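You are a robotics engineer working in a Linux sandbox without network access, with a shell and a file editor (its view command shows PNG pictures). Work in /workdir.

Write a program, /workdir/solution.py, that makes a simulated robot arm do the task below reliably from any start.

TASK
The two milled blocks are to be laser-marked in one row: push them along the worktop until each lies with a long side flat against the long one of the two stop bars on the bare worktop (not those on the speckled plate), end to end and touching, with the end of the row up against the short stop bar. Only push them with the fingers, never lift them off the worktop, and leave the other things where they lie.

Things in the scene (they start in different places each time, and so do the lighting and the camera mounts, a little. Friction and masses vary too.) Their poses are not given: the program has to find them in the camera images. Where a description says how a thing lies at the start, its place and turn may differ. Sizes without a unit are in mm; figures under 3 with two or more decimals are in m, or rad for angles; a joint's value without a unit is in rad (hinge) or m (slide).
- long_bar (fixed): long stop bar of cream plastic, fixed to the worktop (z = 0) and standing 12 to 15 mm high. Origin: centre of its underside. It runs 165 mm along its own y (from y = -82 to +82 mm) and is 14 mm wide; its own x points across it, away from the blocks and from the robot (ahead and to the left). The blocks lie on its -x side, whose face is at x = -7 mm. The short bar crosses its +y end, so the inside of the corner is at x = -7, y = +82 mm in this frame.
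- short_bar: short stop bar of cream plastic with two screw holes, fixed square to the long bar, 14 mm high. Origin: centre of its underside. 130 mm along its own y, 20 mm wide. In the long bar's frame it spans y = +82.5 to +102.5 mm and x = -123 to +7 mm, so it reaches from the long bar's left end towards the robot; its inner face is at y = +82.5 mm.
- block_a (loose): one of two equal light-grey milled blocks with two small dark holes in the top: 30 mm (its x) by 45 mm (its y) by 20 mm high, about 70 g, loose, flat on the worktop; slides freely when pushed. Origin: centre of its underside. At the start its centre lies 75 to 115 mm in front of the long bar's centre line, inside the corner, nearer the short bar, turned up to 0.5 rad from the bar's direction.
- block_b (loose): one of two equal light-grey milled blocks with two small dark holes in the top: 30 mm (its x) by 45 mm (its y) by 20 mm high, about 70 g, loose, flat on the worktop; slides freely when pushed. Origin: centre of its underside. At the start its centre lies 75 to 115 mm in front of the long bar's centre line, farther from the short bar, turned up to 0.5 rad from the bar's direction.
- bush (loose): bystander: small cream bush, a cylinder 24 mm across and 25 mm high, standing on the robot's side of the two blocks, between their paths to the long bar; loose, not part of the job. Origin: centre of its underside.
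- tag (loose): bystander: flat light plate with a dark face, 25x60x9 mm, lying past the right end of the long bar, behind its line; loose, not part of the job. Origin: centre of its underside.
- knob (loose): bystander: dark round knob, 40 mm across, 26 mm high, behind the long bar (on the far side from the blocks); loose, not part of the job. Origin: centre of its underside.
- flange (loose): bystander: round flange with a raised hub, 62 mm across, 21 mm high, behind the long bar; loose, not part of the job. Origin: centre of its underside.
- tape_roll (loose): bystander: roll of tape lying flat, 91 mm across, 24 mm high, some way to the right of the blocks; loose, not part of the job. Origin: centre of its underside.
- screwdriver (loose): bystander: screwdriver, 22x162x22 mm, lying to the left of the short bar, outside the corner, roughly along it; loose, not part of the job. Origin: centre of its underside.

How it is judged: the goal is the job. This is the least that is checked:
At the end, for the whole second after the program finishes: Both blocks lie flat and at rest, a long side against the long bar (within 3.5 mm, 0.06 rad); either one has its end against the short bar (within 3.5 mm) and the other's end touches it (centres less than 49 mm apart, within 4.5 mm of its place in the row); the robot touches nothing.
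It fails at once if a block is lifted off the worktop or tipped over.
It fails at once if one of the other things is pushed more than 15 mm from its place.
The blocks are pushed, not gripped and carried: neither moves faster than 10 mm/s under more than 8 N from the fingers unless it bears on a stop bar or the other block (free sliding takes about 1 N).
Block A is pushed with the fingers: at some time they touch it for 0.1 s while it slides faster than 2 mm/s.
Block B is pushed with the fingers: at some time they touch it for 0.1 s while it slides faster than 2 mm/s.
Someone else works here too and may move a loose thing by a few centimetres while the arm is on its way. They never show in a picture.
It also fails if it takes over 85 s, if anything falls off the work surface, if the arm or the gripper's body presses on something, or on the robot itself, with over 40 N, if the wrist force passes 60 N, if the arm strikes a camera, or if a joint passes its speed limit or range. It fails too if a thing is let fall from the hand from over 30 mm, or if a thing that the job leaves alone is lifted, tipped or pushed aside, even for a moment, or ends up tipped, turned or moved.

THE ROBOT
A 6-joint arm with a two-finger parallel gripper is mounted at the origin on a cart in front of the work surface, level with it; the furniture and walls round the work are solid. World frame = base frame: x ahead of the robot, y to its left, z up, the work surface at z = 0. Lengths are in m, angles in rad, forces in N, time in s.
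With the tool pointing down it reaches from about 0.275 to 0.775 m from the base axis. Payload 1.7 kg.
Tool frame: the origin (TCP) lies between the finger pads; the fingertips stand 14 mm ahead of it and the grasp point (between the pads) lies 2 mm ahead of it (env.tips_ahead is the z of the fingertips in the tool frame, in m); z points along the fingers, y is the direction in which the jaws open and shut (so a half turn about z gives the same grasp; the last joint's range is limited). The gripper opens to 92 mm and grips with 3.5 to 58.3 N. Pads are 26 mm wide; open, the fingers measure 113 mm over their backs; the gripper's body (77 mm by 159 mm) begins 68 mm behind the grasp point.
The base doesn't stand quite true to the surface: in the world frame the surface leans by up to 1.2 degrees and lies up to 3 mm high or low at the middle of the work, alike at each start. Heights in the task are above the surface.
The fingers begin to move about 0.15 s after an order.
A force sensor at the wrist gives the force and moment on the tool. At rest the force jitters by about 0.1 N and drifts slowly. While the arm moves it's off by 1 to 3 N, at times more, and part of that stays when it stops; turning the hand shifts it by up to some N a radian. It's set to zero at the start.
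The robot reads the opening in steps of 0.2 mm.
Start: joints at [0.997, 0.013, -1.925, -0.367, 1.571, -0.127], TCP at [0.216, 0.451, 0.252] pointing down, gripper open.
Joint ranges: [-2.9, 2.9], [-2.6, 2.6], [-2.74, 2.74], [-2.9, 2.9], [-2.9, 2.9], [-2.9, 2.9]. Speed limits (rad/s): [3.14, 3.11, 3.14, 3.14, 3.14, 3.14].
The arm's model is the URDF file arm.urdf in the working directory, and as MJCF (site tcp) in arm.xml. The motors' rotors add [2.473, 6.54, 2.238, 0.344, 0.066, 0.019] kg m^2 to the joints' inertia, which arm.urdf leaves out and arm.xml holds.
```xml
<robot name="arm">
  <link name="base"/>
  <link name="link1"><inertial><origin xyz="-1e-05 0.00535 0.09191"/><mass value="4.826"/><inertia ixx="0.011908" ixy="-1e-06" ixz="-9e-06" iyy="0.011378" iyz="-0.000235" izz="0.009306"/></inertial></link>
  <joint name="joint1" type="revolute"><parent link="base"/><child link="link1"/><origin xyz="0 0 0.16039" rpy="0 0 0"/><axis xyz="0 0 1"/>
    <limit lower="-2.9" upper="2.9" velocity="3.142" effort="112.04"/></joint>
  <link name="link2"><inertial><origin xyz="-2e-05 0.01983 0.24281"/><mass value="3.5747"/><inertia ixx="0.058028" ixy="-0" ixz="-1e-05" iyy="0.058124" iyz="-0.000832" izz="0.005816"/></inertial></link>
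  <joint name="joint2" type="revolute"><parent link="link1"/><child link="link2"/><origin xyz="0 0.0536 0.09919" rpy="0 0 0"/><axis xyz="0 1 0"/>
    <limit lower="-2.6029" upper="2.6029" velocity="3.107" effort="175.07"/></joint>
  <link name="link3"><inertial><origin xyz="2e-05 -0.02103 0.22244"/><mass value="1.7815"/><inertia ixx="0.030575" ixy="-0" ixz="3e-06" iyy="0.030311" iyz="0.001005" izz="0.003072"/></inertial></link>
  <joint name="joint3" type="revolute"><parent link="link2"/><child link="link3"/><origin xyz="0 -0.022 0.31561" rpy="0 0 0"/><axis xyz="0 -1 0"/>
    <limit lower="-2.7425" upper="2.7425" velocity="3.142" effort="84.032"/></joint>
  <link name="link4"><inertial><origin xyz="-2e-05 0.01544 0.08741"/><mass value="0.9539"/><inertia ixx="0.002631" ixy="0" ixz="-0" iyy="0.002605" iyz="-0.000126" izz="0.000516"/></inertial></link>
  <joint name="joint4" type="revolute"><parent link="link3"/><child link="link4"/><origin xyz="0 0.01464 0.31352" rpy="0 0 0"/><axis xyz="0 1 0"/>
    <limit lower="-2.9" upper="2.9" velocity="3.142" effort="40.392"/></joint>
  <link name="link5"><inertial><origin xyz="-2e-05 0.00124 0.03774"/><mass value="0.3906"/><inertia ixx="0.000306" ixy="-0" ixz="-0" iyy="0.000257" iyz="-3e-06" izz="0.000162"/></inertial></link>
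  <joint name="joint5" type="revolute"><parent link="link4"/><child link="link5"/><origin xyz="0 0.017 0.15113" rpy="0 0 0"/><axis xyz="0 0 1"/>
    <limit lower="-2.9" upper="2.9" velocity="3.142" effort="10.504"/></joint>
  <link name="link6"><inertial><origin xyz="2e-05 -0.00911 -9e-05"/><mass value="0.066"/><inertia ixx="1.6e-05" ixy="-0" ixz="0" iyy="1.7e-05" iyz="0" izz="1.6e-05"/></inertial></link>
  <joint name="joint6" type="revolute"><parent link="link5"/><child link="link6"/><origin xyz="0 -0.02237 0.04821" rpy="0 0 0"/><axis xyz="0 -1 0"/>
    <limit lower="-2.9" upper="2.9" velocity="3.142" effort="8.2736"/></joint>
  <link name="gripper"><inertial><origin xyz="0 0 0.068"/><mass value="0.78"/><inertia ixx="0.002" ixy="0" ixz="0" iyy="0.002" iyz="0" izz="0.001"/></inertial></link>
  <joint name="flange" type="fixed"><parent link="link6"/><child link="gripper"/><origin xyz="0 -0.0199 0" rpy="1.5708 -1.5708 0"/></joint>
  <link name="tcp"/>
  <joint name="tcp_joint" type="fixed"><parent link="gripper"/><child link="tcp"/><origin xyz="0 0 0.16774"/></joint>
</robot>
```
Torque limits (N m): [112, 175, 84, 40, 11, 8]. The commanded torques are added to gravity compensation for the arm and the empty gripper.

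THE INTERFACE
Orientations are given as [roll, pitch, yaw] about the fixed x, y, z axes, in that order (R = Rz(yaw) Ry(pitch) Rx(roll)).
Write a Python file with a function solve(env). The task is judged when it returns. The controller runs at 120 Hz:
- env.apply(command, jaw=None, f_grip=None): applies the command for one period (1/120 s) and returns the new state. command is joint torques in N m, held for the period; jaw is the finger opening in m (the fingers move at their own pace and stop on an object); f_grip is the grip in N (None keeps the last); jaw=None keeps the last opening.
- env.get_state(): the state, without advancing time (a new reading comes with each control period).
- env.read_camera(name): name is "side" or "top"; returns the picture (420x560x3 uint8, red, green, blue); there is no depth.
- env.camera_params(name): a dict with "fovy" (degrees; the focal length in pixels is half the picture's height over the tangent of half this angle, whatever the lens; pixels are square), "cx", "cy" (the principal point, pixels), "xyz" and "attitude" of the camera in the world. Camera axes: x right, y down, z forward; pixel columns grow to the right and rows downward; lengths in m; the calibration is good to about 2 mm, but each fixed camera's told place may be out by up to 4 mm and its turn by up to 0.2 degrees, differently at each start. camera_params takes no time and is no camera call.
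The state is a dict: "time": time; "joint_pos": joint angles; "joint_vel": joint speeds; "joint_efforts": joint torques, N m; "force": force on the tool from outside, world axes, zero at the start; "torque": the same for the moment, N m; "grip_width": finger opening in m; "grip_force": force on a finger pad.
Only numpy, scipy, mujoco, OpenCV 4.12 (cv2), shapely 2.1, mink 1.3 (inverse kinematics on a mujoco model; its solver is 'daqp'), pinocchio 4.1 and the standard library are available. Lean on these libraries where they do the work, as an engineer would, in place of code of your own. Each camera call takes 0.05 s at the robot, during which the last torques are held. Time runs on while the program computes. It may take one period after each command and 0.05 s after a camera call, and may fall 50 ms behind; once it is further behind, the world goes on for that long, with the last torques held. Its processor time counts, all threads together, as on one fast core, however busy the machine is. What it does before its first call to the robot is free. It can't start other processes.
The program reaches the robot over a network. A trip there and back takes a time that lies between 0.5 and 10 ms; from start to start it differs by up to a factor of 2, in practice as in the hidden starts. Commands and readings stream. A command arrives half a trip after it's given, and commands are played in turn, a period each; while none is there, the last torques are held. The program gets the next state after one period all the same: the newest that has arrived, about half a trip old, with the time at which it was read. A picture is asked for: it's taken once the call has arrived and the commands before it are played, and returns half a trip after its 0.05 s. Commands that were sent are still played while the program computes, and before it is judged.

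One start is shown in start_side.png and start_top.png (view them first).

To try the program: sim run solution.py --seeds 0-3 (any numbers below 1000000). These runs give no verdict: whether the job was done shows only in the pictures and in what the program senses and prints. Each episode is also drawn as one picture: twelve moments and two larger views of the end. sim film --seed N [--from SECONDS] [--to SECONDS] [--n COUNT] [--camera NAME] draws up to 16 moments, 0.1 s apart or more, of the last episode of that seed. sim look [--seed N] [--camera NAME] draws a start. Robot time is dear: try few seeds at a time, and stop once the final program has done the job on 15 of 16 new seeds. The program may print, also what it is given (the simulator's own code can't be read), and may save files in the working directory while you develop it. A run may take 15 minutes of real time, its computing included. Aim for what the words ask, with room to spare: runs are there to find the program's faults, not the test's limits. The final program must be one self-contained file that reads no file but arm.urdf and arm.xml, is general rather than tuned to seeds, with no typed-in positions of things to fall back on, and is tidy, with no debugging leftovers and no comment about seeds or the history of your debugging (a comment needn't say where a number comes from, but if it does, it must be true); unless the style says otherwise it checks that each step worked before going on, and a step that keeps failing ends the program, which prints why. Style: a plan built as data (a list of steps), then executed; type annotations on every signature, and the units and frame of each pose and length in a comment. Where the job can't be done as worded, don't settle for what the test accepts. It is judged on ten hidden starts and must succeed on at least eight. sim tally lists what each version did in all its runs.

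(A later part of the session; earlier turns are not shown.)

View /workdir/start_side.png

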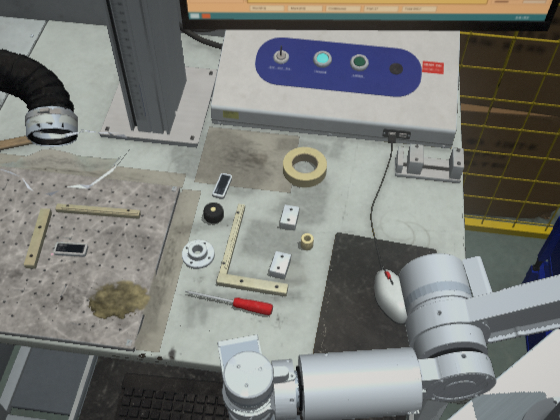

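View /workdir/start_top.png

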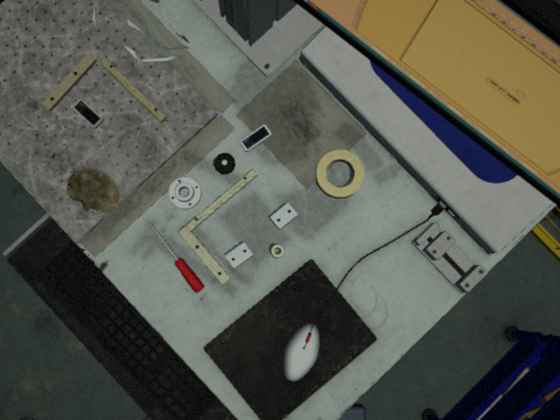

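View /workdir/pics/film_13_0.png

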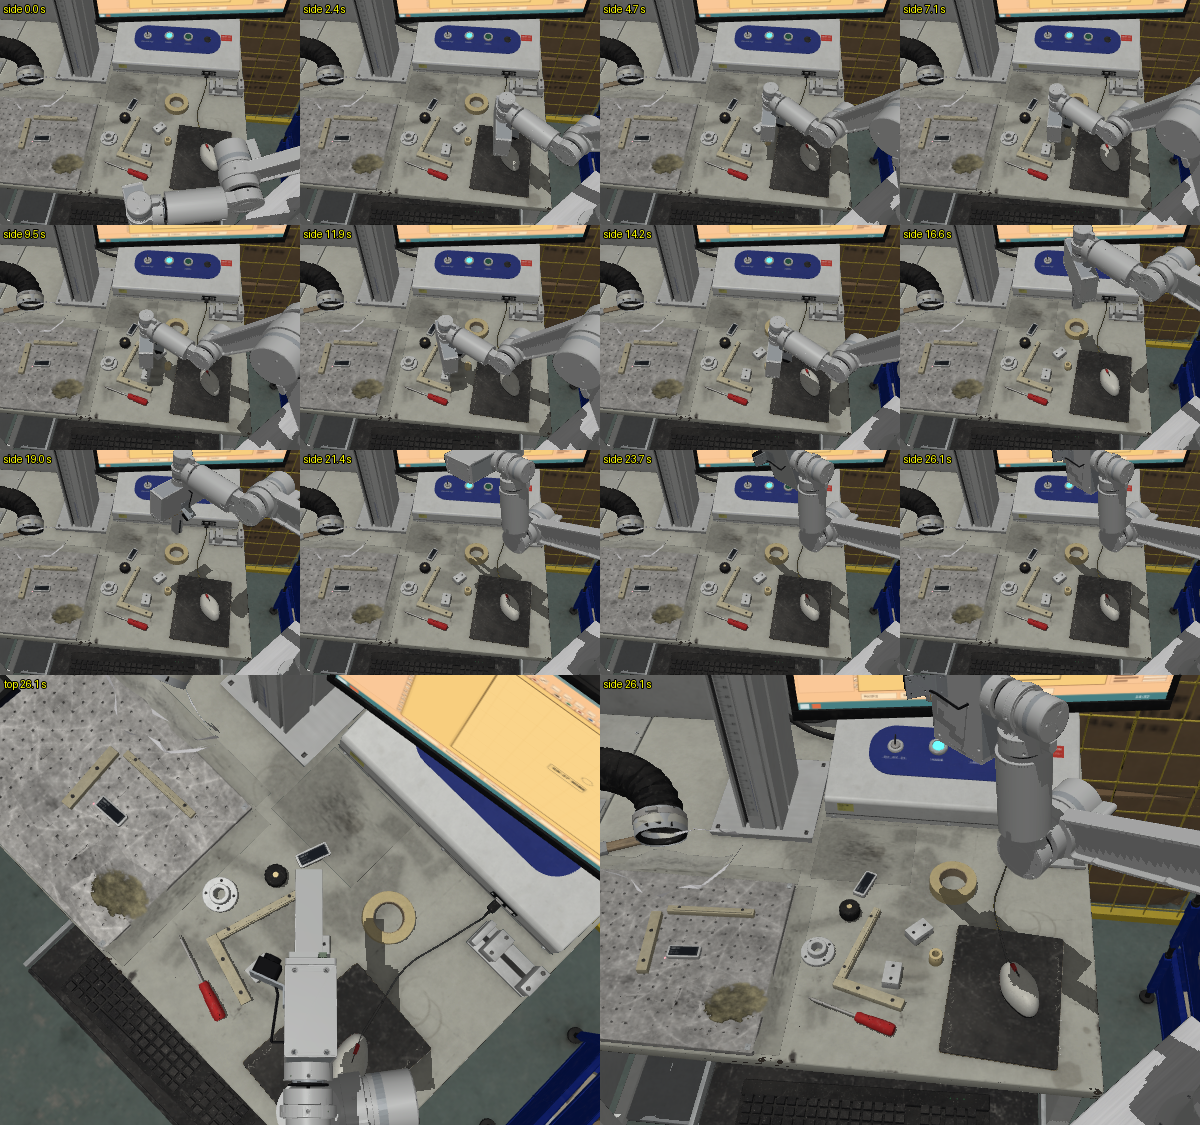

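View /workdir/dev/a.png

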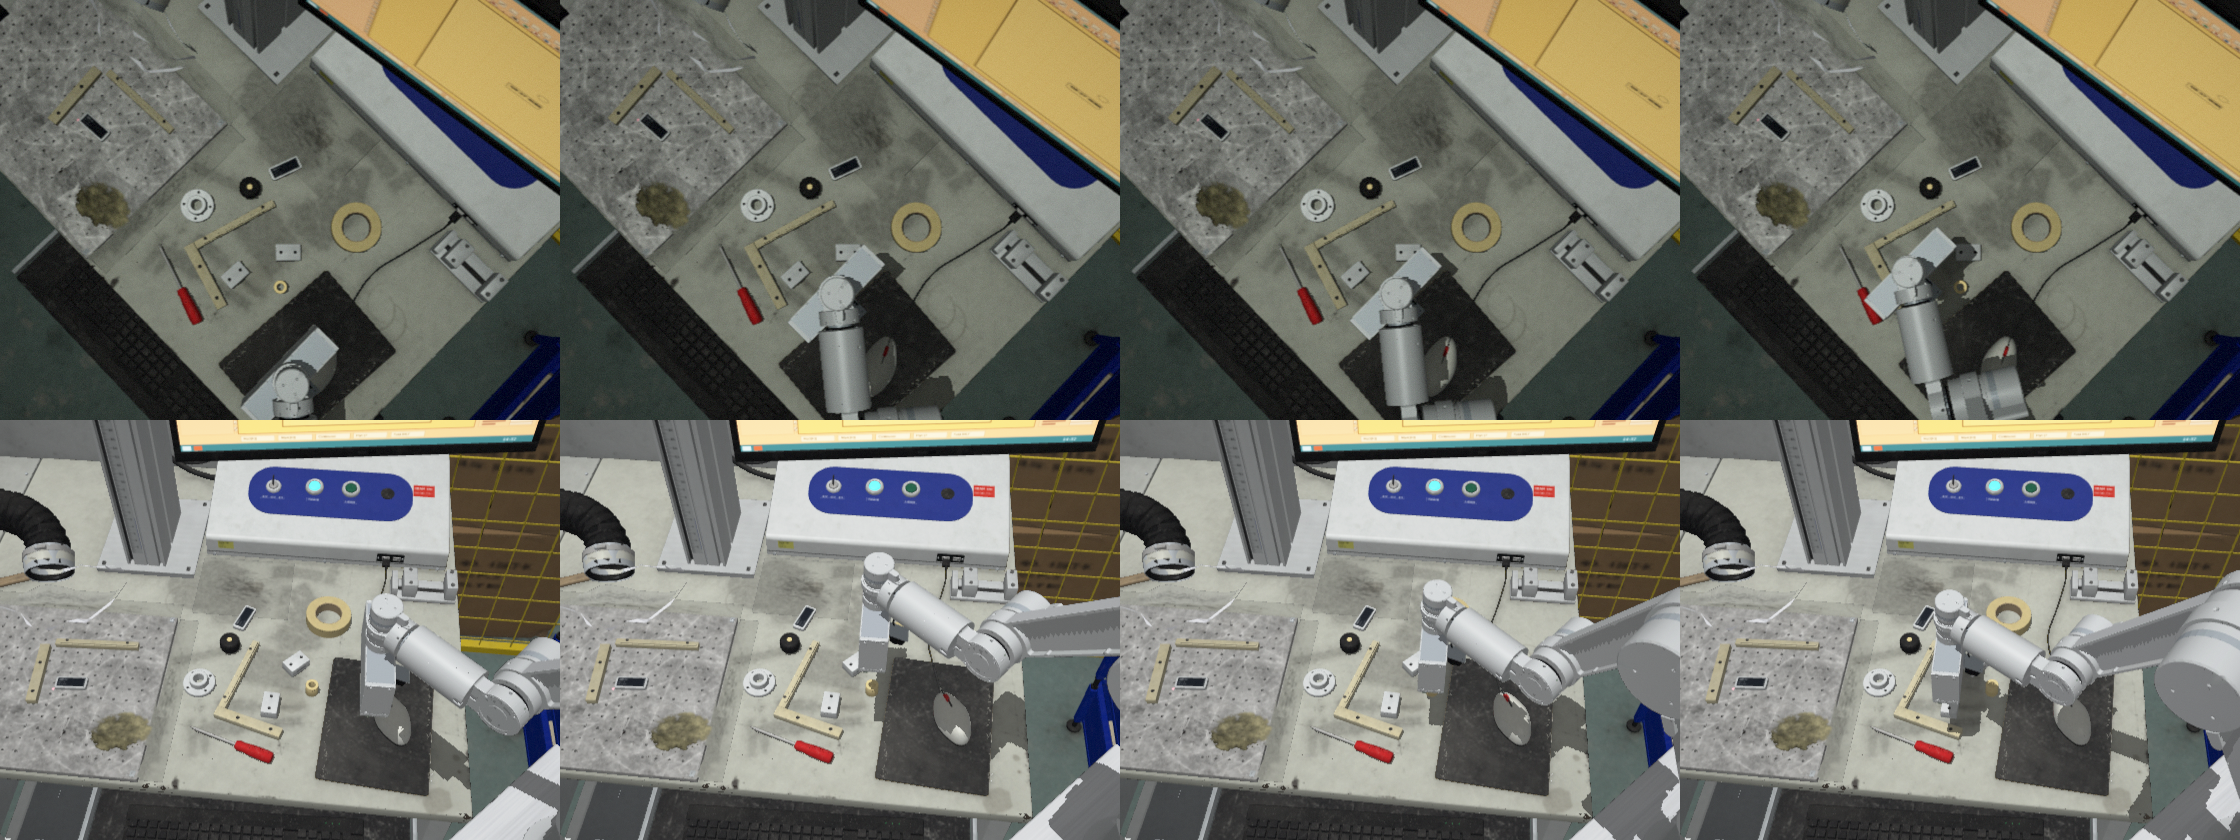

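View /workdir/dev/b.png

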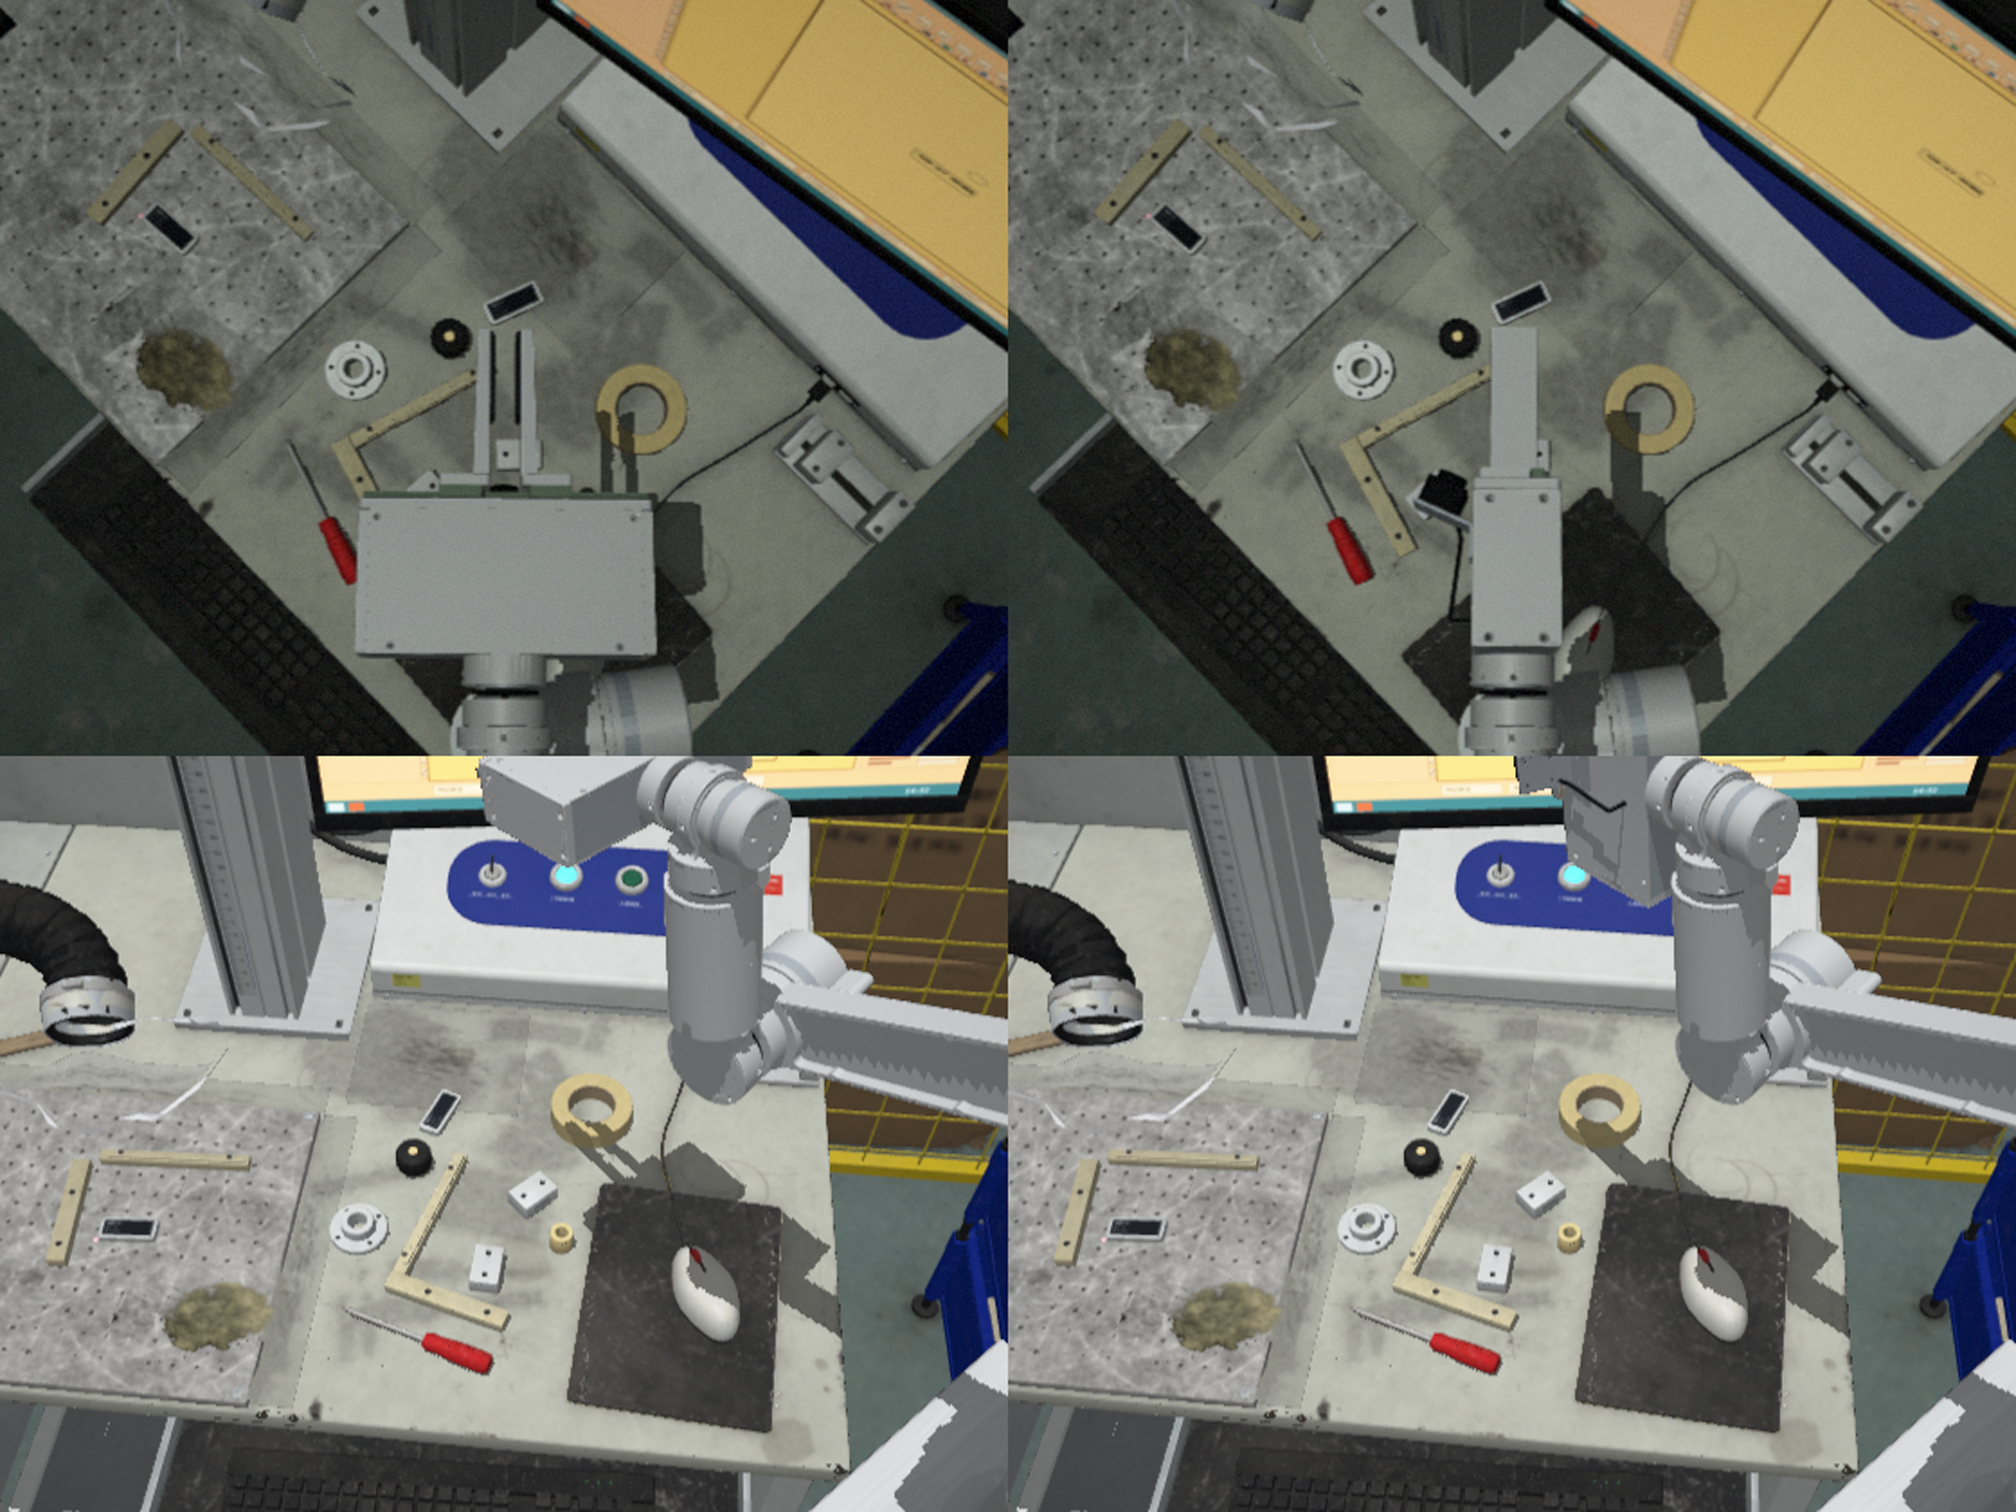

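```bash
cd /workdir; cat > dev/h.py <<'E'
import pickle,glob,cv2,numpy as np,itertools
from scipy.spatial.transform import Rotation as Ro
from scipy.spatial import cKDTree
np.set_printoptions(precision=2,suppress=True,linewidth=200)
fs=sorted(glob.glob('data/g_*'))
def cam(p): return Ro.from_euler('xyz',p['attitude']).as_matrix(),210/np.tan(np.radians(p['fovy'])/2)
def back(p,uv,z):
    R,f=cam(p); r=np.c_[(uv-[p['cx'],p['cy']])/f,np.ones(len(uv))]@R.T
    return (p['xyz']+r*((z-p['xyz'][2])/r[:,2])[:,None])[:,:2]
def samp(im,p,xy,z):
    R,f=cam(p);P=(np.concatenate([xy,0*xy[...,:1]+z],-1)-p['xyz'])@R
    return cv2.remap(im,(f*P[...,0]/P[...,2]+p['cx']).astype('f4'),(f*P[...,1]/P[...,2]+p['cy']).astype('f4'),cv2.INTER_CUBIC)
def holes(im):
    g=im.mean(2); c=cv2.morphologyEx(g,cv2.MORPH_CLOSE,cv2.getStructuringElement(cv2.MORPH_ELLIPSE,(5,5)))
    b=cv2.GaussianBlur((c-g)/(c+10),(0,0),1.)
    v,u=np.nonzero((b==cv2.dilate(b,np.ones((5,5))))&(b>.1)); k=(v>1)&(u>1)&(v<418)&(u<558);v=v[k];u=u[k]
    du=.5*(b[v,u-1]-b[v,u+1])/(b[v,u-1]+b[v,u+1]-2*b[v,u]);dv=.5*(b[v-1,u]-b[v+1,u])/(b[v-1,u]+b[v+1,u]-2*b[v,u])
    return np.c_[u+du,v+dv],b[v,u]
acc=[];blk=[]
for fn in fs:
    d=pickle.load(open(fn,'rb'));im=np.mean(d['top'],0).astype('f4');p=d['top_p']
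    uv,s=holes(im);H=back(p,uv,.014);k=(np.hypot(*H.T)<.78)&(H[:,0]>.4)&(H[:,1]<.35)&(H[:,1]>0);H=H[k];s=s[k];uv=uv[k]
    Z=H@[1,1j];T=np.array([.002-.062j,.002+.062j,-.028+.0925j,-.103+.0925j]);best=(9,)
    for i,j in itertools.permutations(range(len(Z)),2):
        if abs(abs(Z[i]-Z[j])-.075)<.006:
            r=(Z[j]-Z[i])/(T[3]-T[2]);r/=abs(r)
            if not 0<np.angle(r)<1.57: continue
            D=abs((Z[i]+r*(T-T[2]))[:,None]-Z);e=D.min(1).sum()
            if e<best[0]:best=(e,D.argmin(1))
    z=Z[best[1]];r=np.sum((z-z.mean())*np.conj(T-T.mean()));r/=abs(r);o=z.mean()-r*T.mean()
    print(np.round((z-o)/r*1e3,1),s[best[1]],np.round(o,3),round(np.angle(r),2))
    X,Y=np.meshgrid(np.arange(.03,-.15,-.00025),np.arange(.12,-.1,-.00025),indexing='ij');W=o+r*(X+1j*Y)
    acc.append(samp(im,p,np.stack([W.real,W.imag],-1),.014))
    Z=back(p,uv,.02)@[1,1j];L=(Z-o)/r
    for i,j in itertools.combinations(range(len(Z)),2):
        c=(L[i]+L[j])/2
        if abs(abs(L[i]-L[j])-.022)<.003 and -.125<c.real<-.06 and abs(c.imag)<.08 and min(s[i],s[j])>.2:
            print('   ',np.round(c*1e3,1),round(abs(L[i]-L[j])*1e3,2),round(np.angle((L[i]-L[j])**2*-1)/2,2),s[[i,j]])
            X,Y=np.meshgrid(np.arange(.03,-.03,-.00025),np.arange(.03,-.03,-.00025),indexing='ij');W=(Z[i]+Z[j])/2+(Z[i]-Z[j])/abs(Z[i]-Z[j])/1j*(X+1j*Y)
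            blk.append(samp(im,p,np.stack([W.real,W.imag],-1),.02))
A=np.mean(acc,0);B=np.mean(blk,0);A[-240:,-240:]=B[:240,:240];A=np.clip(A*1.5,0,255).astype('u1')
px=lambda x,y:(int(round((120-y)*4)),int(round((30-x)*4)))
cv2.rectangle(A,px(7,82.5),px(-7,-82.5),(255,0,0));cv2.rectangle(A,px(7,102.5),px(-123,82.5),(255,0,0))
cv2.imwrite('dev/a.png',cv2.resize(A,None,fx=1.6,fy=1.6)[...,::-1])
A=np.mean(acc,0); Yw=A[...,0]-A[...,2]
def edges(v,c0):
    g=np.gradient(v);return c0-np.argmax(g)/4,c0-np.argmin(g)/4
print('long x',edges(Yw[:200,350:650].mean(1),30),edges(A[:200,350:650].mean((1,2)),30))
print('short y',edges(Yw[280:480,:200].mean(0),120),edges(A[280:480,:200].mean((0,2)),120))
print('short x',edges(Yw[:,90:130].mean(1),30),'long y',edges(Yw[100:140].mean(0),120))
E
python dev/h.py
```

View /workdir/dev/a.png

```text
[   2.2-63.5j    0.5+63.4j  -25.8+92.8j -103.9+92.3j] [0.34 0.34 0.23 0.24] (0.623+0.157j) 0.88
    (-106.9-79.3j) 22.99 0.66 [0.38 0.3 ]
    (-104-66.7j) 21.23 -1.24 [0.41 0.3 ]
    (-101-56.1j) 20.24 0.78 [0.41 0.38]
    (-99.1-55.3j) 24.89 -1.32 [0.33 0.33]
    (-97.6-50.5j) 21.37 1.42 [0.33 0.38]
    (-111.1-59.5j) 22.15 -0.27 [0.3  0.38]
    (-111.7+26.4j) 20.62 0.83 [0.42 0.32]
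    (-109.6+39.3j) 22.73 -1.03 [0.39 0.32]
    (-117.1+45j) 23.61 -0.19 [0.32 0.29]
    (-95.9+69.1j) 24.9 -0.18 [0.27 0.42]
    (-115.1+67.6j) 22.06 0.03 [0.29 0.24]
    (-104.5+80j) 21.87 -1.45 [0.42 0.24]
[  2.8-62.1j  -4. +63.3j -27.8+91.7j -98. +92.2j] [0.15 0.18 0.2  0.27] (0.713+0.254j) 0.1
    (-104.1-22.6j) 23.35 0.8 [0.23 0.34]
[   2. -62.j     2.5+61.3j  -28.5+93.2j -103. +92.5j] [0.31 0.31 0.13 0.11] (0.62+0.25j) 0.93
[   0.7-60.2j    6.3+61.1j  -29.3+92.2j -104.7+91.9j] [0.11 0.11 0.11 0.1 ] (0.533+0.228j) 1.18
[   1.3-64.2j    1.2+66.3j  -28.7+91.2j -100.9+91.6j] [0.32 0.27 0.11 0.19] (0.651+0.175j) 0.69
[  -0.7-58.9j    4. +62.8j  -29.7+91.8j -100.7+89.4j] [0.2  0.43 0.36 0.29] (0.622+0.266j) 1.4
[  -2.7-53.j     9.2+59.2j  -26.6+90.4j -107. +88.3j] [0.1  0.11 0.12 0.2 ] (0.703+0.183j) 0.89
[   1.4-59.8j    5.6+59.6j  -29.3+92.5j -104.8+92.7j] [0.44 0.37 0.24 0.26] (0.604+0.286j) 1.3
    (-95.5-46.2j) 19.92 -0.79 [0.28 0.24]
    (-80.9-32.3j) 20.35 -0.84 [0.24 0.22]
    (-120.7+39.9j) 19.04 0.55 [0.39 0.31]
    (-80.5+66.1j) 22.69 0.76 [0.39 0.31]
    (-113.6+50.9j) 24.76 -1.34 [0.39 0.31]
    (-95+64j) 24.34 -0.57 [0.39 0.31]
[   3.1-62.9j    1.1+61.4j  -26.9+92.7j -104.3+93.8j] [0.4  0.14 0.15 0.3 ] (0.648+0.14j) 0.22
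    (-119.8+79.4j) 23.51 -0.82 [0.31 0.28]
[   0.3-59.6j    8.3+59.1j  -27.8+94.j  -107.8+91.5j] [0.2  0.22 0.2  0.31] (0.704+0.245j) -0.01
    (-95.8+71.2j) 24.73 1.19 [0.3  0.33]
    (-102+44.1j) 20.01 0.88 [0.21 0.38]
    (-116.4+70.6j) 21.06 -1.04 [0.33 0.24]
    (-117.6+57.8j) 21.58 0.81 [0.38 0.24]
    (-124.2+59.9j) 22.44 0.84 [0.39 0.35]
[   1.6-62.9j    1.5+62.9j  -26.9+93.7j -103.1+91.4j] [0.2  0.13 0.11 0.13] (0.53+0.095j) 1.47
[   0. -54.9j    1.9+59.4j  -26.7+90.4j -102.3+90.1j] [0.39 0.21 0.17 0.18] (0.618+0.283j) 1.39
    (-117.1-79.1j) 21.69 -0.29 [0.37 0.25]
    (-115.7-70.3j) 22.9 -0.81 [0.23 0.27]
    (-105.7-59.7j) 24.59 -0.74 [0.25 0.22]
    (-99-53.3j) 24.79 -0.74 [0.27 0.24]
    (-88.2-42.2j) 24.83 -0.82 [0.22 0.26]
    (-70.8-24.6j) 24.64 -0.74 [0.26 0.25]
    (-63.8-16.5j) 23.2 -0.83 [0.22 0.32]
long x (np.float64(16.5), np.float64(2.0)) (np.float64(-0.5), np.float64(2.75))
short y (np.float64(90.75), np.float64(118.75)) (np.float64(90.25), np.float64(93.75))
short x (np.float64(-143.5), np.float64(-32.75)) long y (np.float64(-72.0), np.float64(48.5))
```

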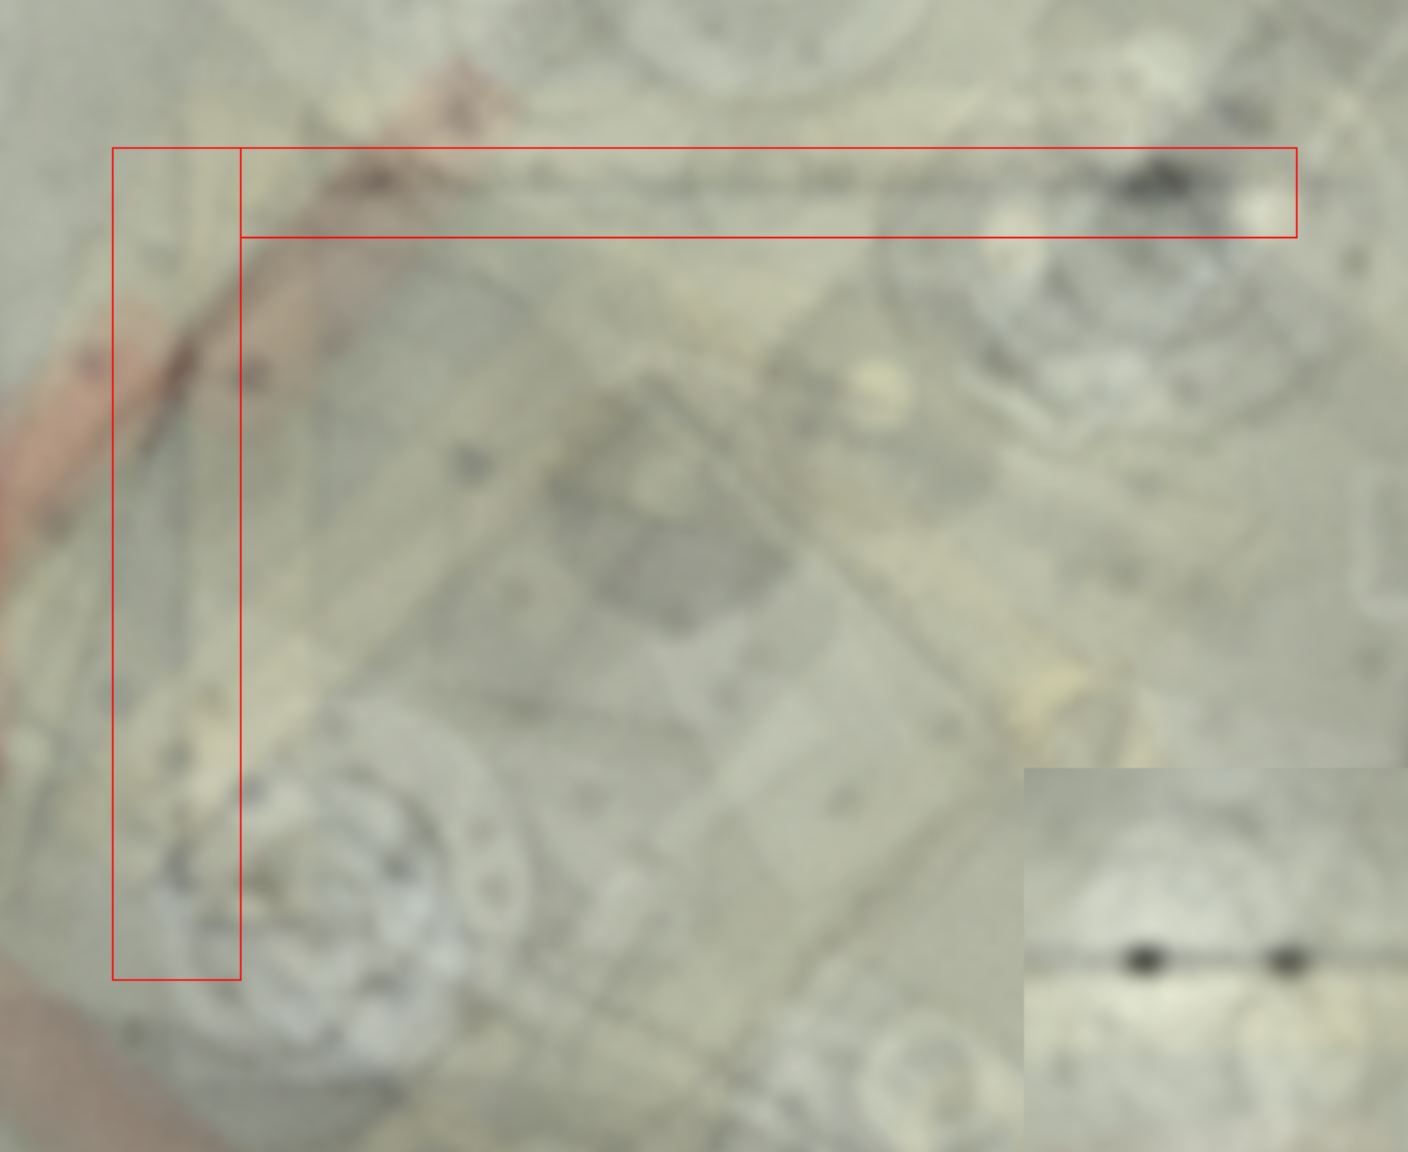

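```bash
cd /workdir; python - <<'E'
s=open('dev/h.py').read()
a=s.index("    g=im.mean(2)");b=s.index("    v,u=np")
s=s[:a]+"""    g=cv2.GaussianBlur(im.mean(2),(0,0),1.1); xx=cv2.Sobel(g,-1,2,0,ksize=1);yy=cv2.Sobel(g,-1,0,2,ksize=1);xy=cv2.Sobel(g,-1,1,1)/4
    b=((xx+yy)/2-np.hypot((xx-yy)/2,xy))/(cv2.blur(g,(7,7))+20)*3
"""+s[b:]
s=s.replace("-.103+.0925j","-.098+.0925j").replace("-.075)<.006","-.07)<.008")
s=s.replace("    Z=H@[1,1j]","    vis=cv2.resize(im[120:330,130:360],None,fx=2.4,fy=2.4)*1.4;[cv2.circle(vis,(int((u-129.5)*2.4),int((v-119.5)*2.4)),int(30*q),(255,0,0)) for (u,v),q in zip(uv,s)];V.append(vis)\n    Z=H@[1,1j]").replace("acc=[]","V=[];acc=[]")
s+="cv2.imwrite('dev/b.png',np.vstack([np.hstack(V[i:i+4]) for i in(0,4,8)])[...,::-1].clip(0,255).astype('u1'))\n"
open('dev/h.py','w').write(s)
E
python dev/h.py
```

View /workdir/dev/a.png

View /workdir/dev/b.png

```text
[  2.6-61.2j   6.6+58.8j -33.1+92.5j -98.1+94.9j] [0.43 0.36 0.44 0.42] (0.636+0.157j) 0.92
    (-111.2-41.5j) 21.65 0.73 [0.45 0.21]
[  4.1-59.5j  -4.9+58.4j -23.4+92.5j -97.7+93.6j] [0.27 0.28 0.11 0.11] (0.597+0.288j) 1.39
[  2.6-61.1j   6.6+58.5j -33.2+92.9j -98. +94.7j] [0.35 0.28 0.45 0.44] (0.604+0.238j) 0.67
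[   3.8-65.7j    4. +62.1j  -27.2+92.7j -102.6+95.9j] [0.27 0.47 0.1  0.1 ] (0.605+0.222j) 1.57
[  0.9-62.2j   6.5+59.8j -29.8+96.3j -99.6+91.1j] [0.38 0.13 0.11 0.13] (0.591+0.115j) 0.71
[  0.8-59.5j   6.5+60.6j -30.3+91.8j -98.9+92.2j] [0.16 0.12 0.11 0.19] (0.625+0.254j) 1.27
[  2.6-61.2j   6.7+58.7j -33.1+92.7j -98.1+94.8j] [0.31 0.29 0.39 0.36] (0.664+0.155j) 0.61
[ -0.3-57.2j   8.5+59.2j -32.5+91.8j -97.7+91.2j] [0.14 0.33 0.41 0.41] (0.621+0.192j) 0.5
[  6. -70.4j  -0.9+63.j  -30.4+95.4j -96.8+97.j ] [0.17 0.29 0.14 0.23] (0.615+0.178j) 0.24
[  1.1-63.5j   8.3+62.j  -33. +94.j  -98.4+92.5j] [0.17 0.32 0.44 0.4 ] (0.595+0.221j) 0.82
[  3.9-62.5j  -1.3+61.3j -29.9+91.4j -94.7+94.8j] [0.4  0.11 0.44 0.42] (0.644+0.183j) 0.58
[  2.7-61.3j   6.7+58.7j -33.1+92.6j -98.3+94.9j] [0.37 0.38 0.42 0.44] (0.645+0.196j) 0.65
long x (np.float64(8.25), np.float64(-6.0)) (np.float64(-8.0), np.float64(2.25))
short y (np.float64(103.25), np.float64(83.25)) (np.float64(102.5), np.float64(84.25))
short x (np.float64(11.75), np.float64(-118.25)) long y (np.float64(101.0), np.float64(-83.5))
```

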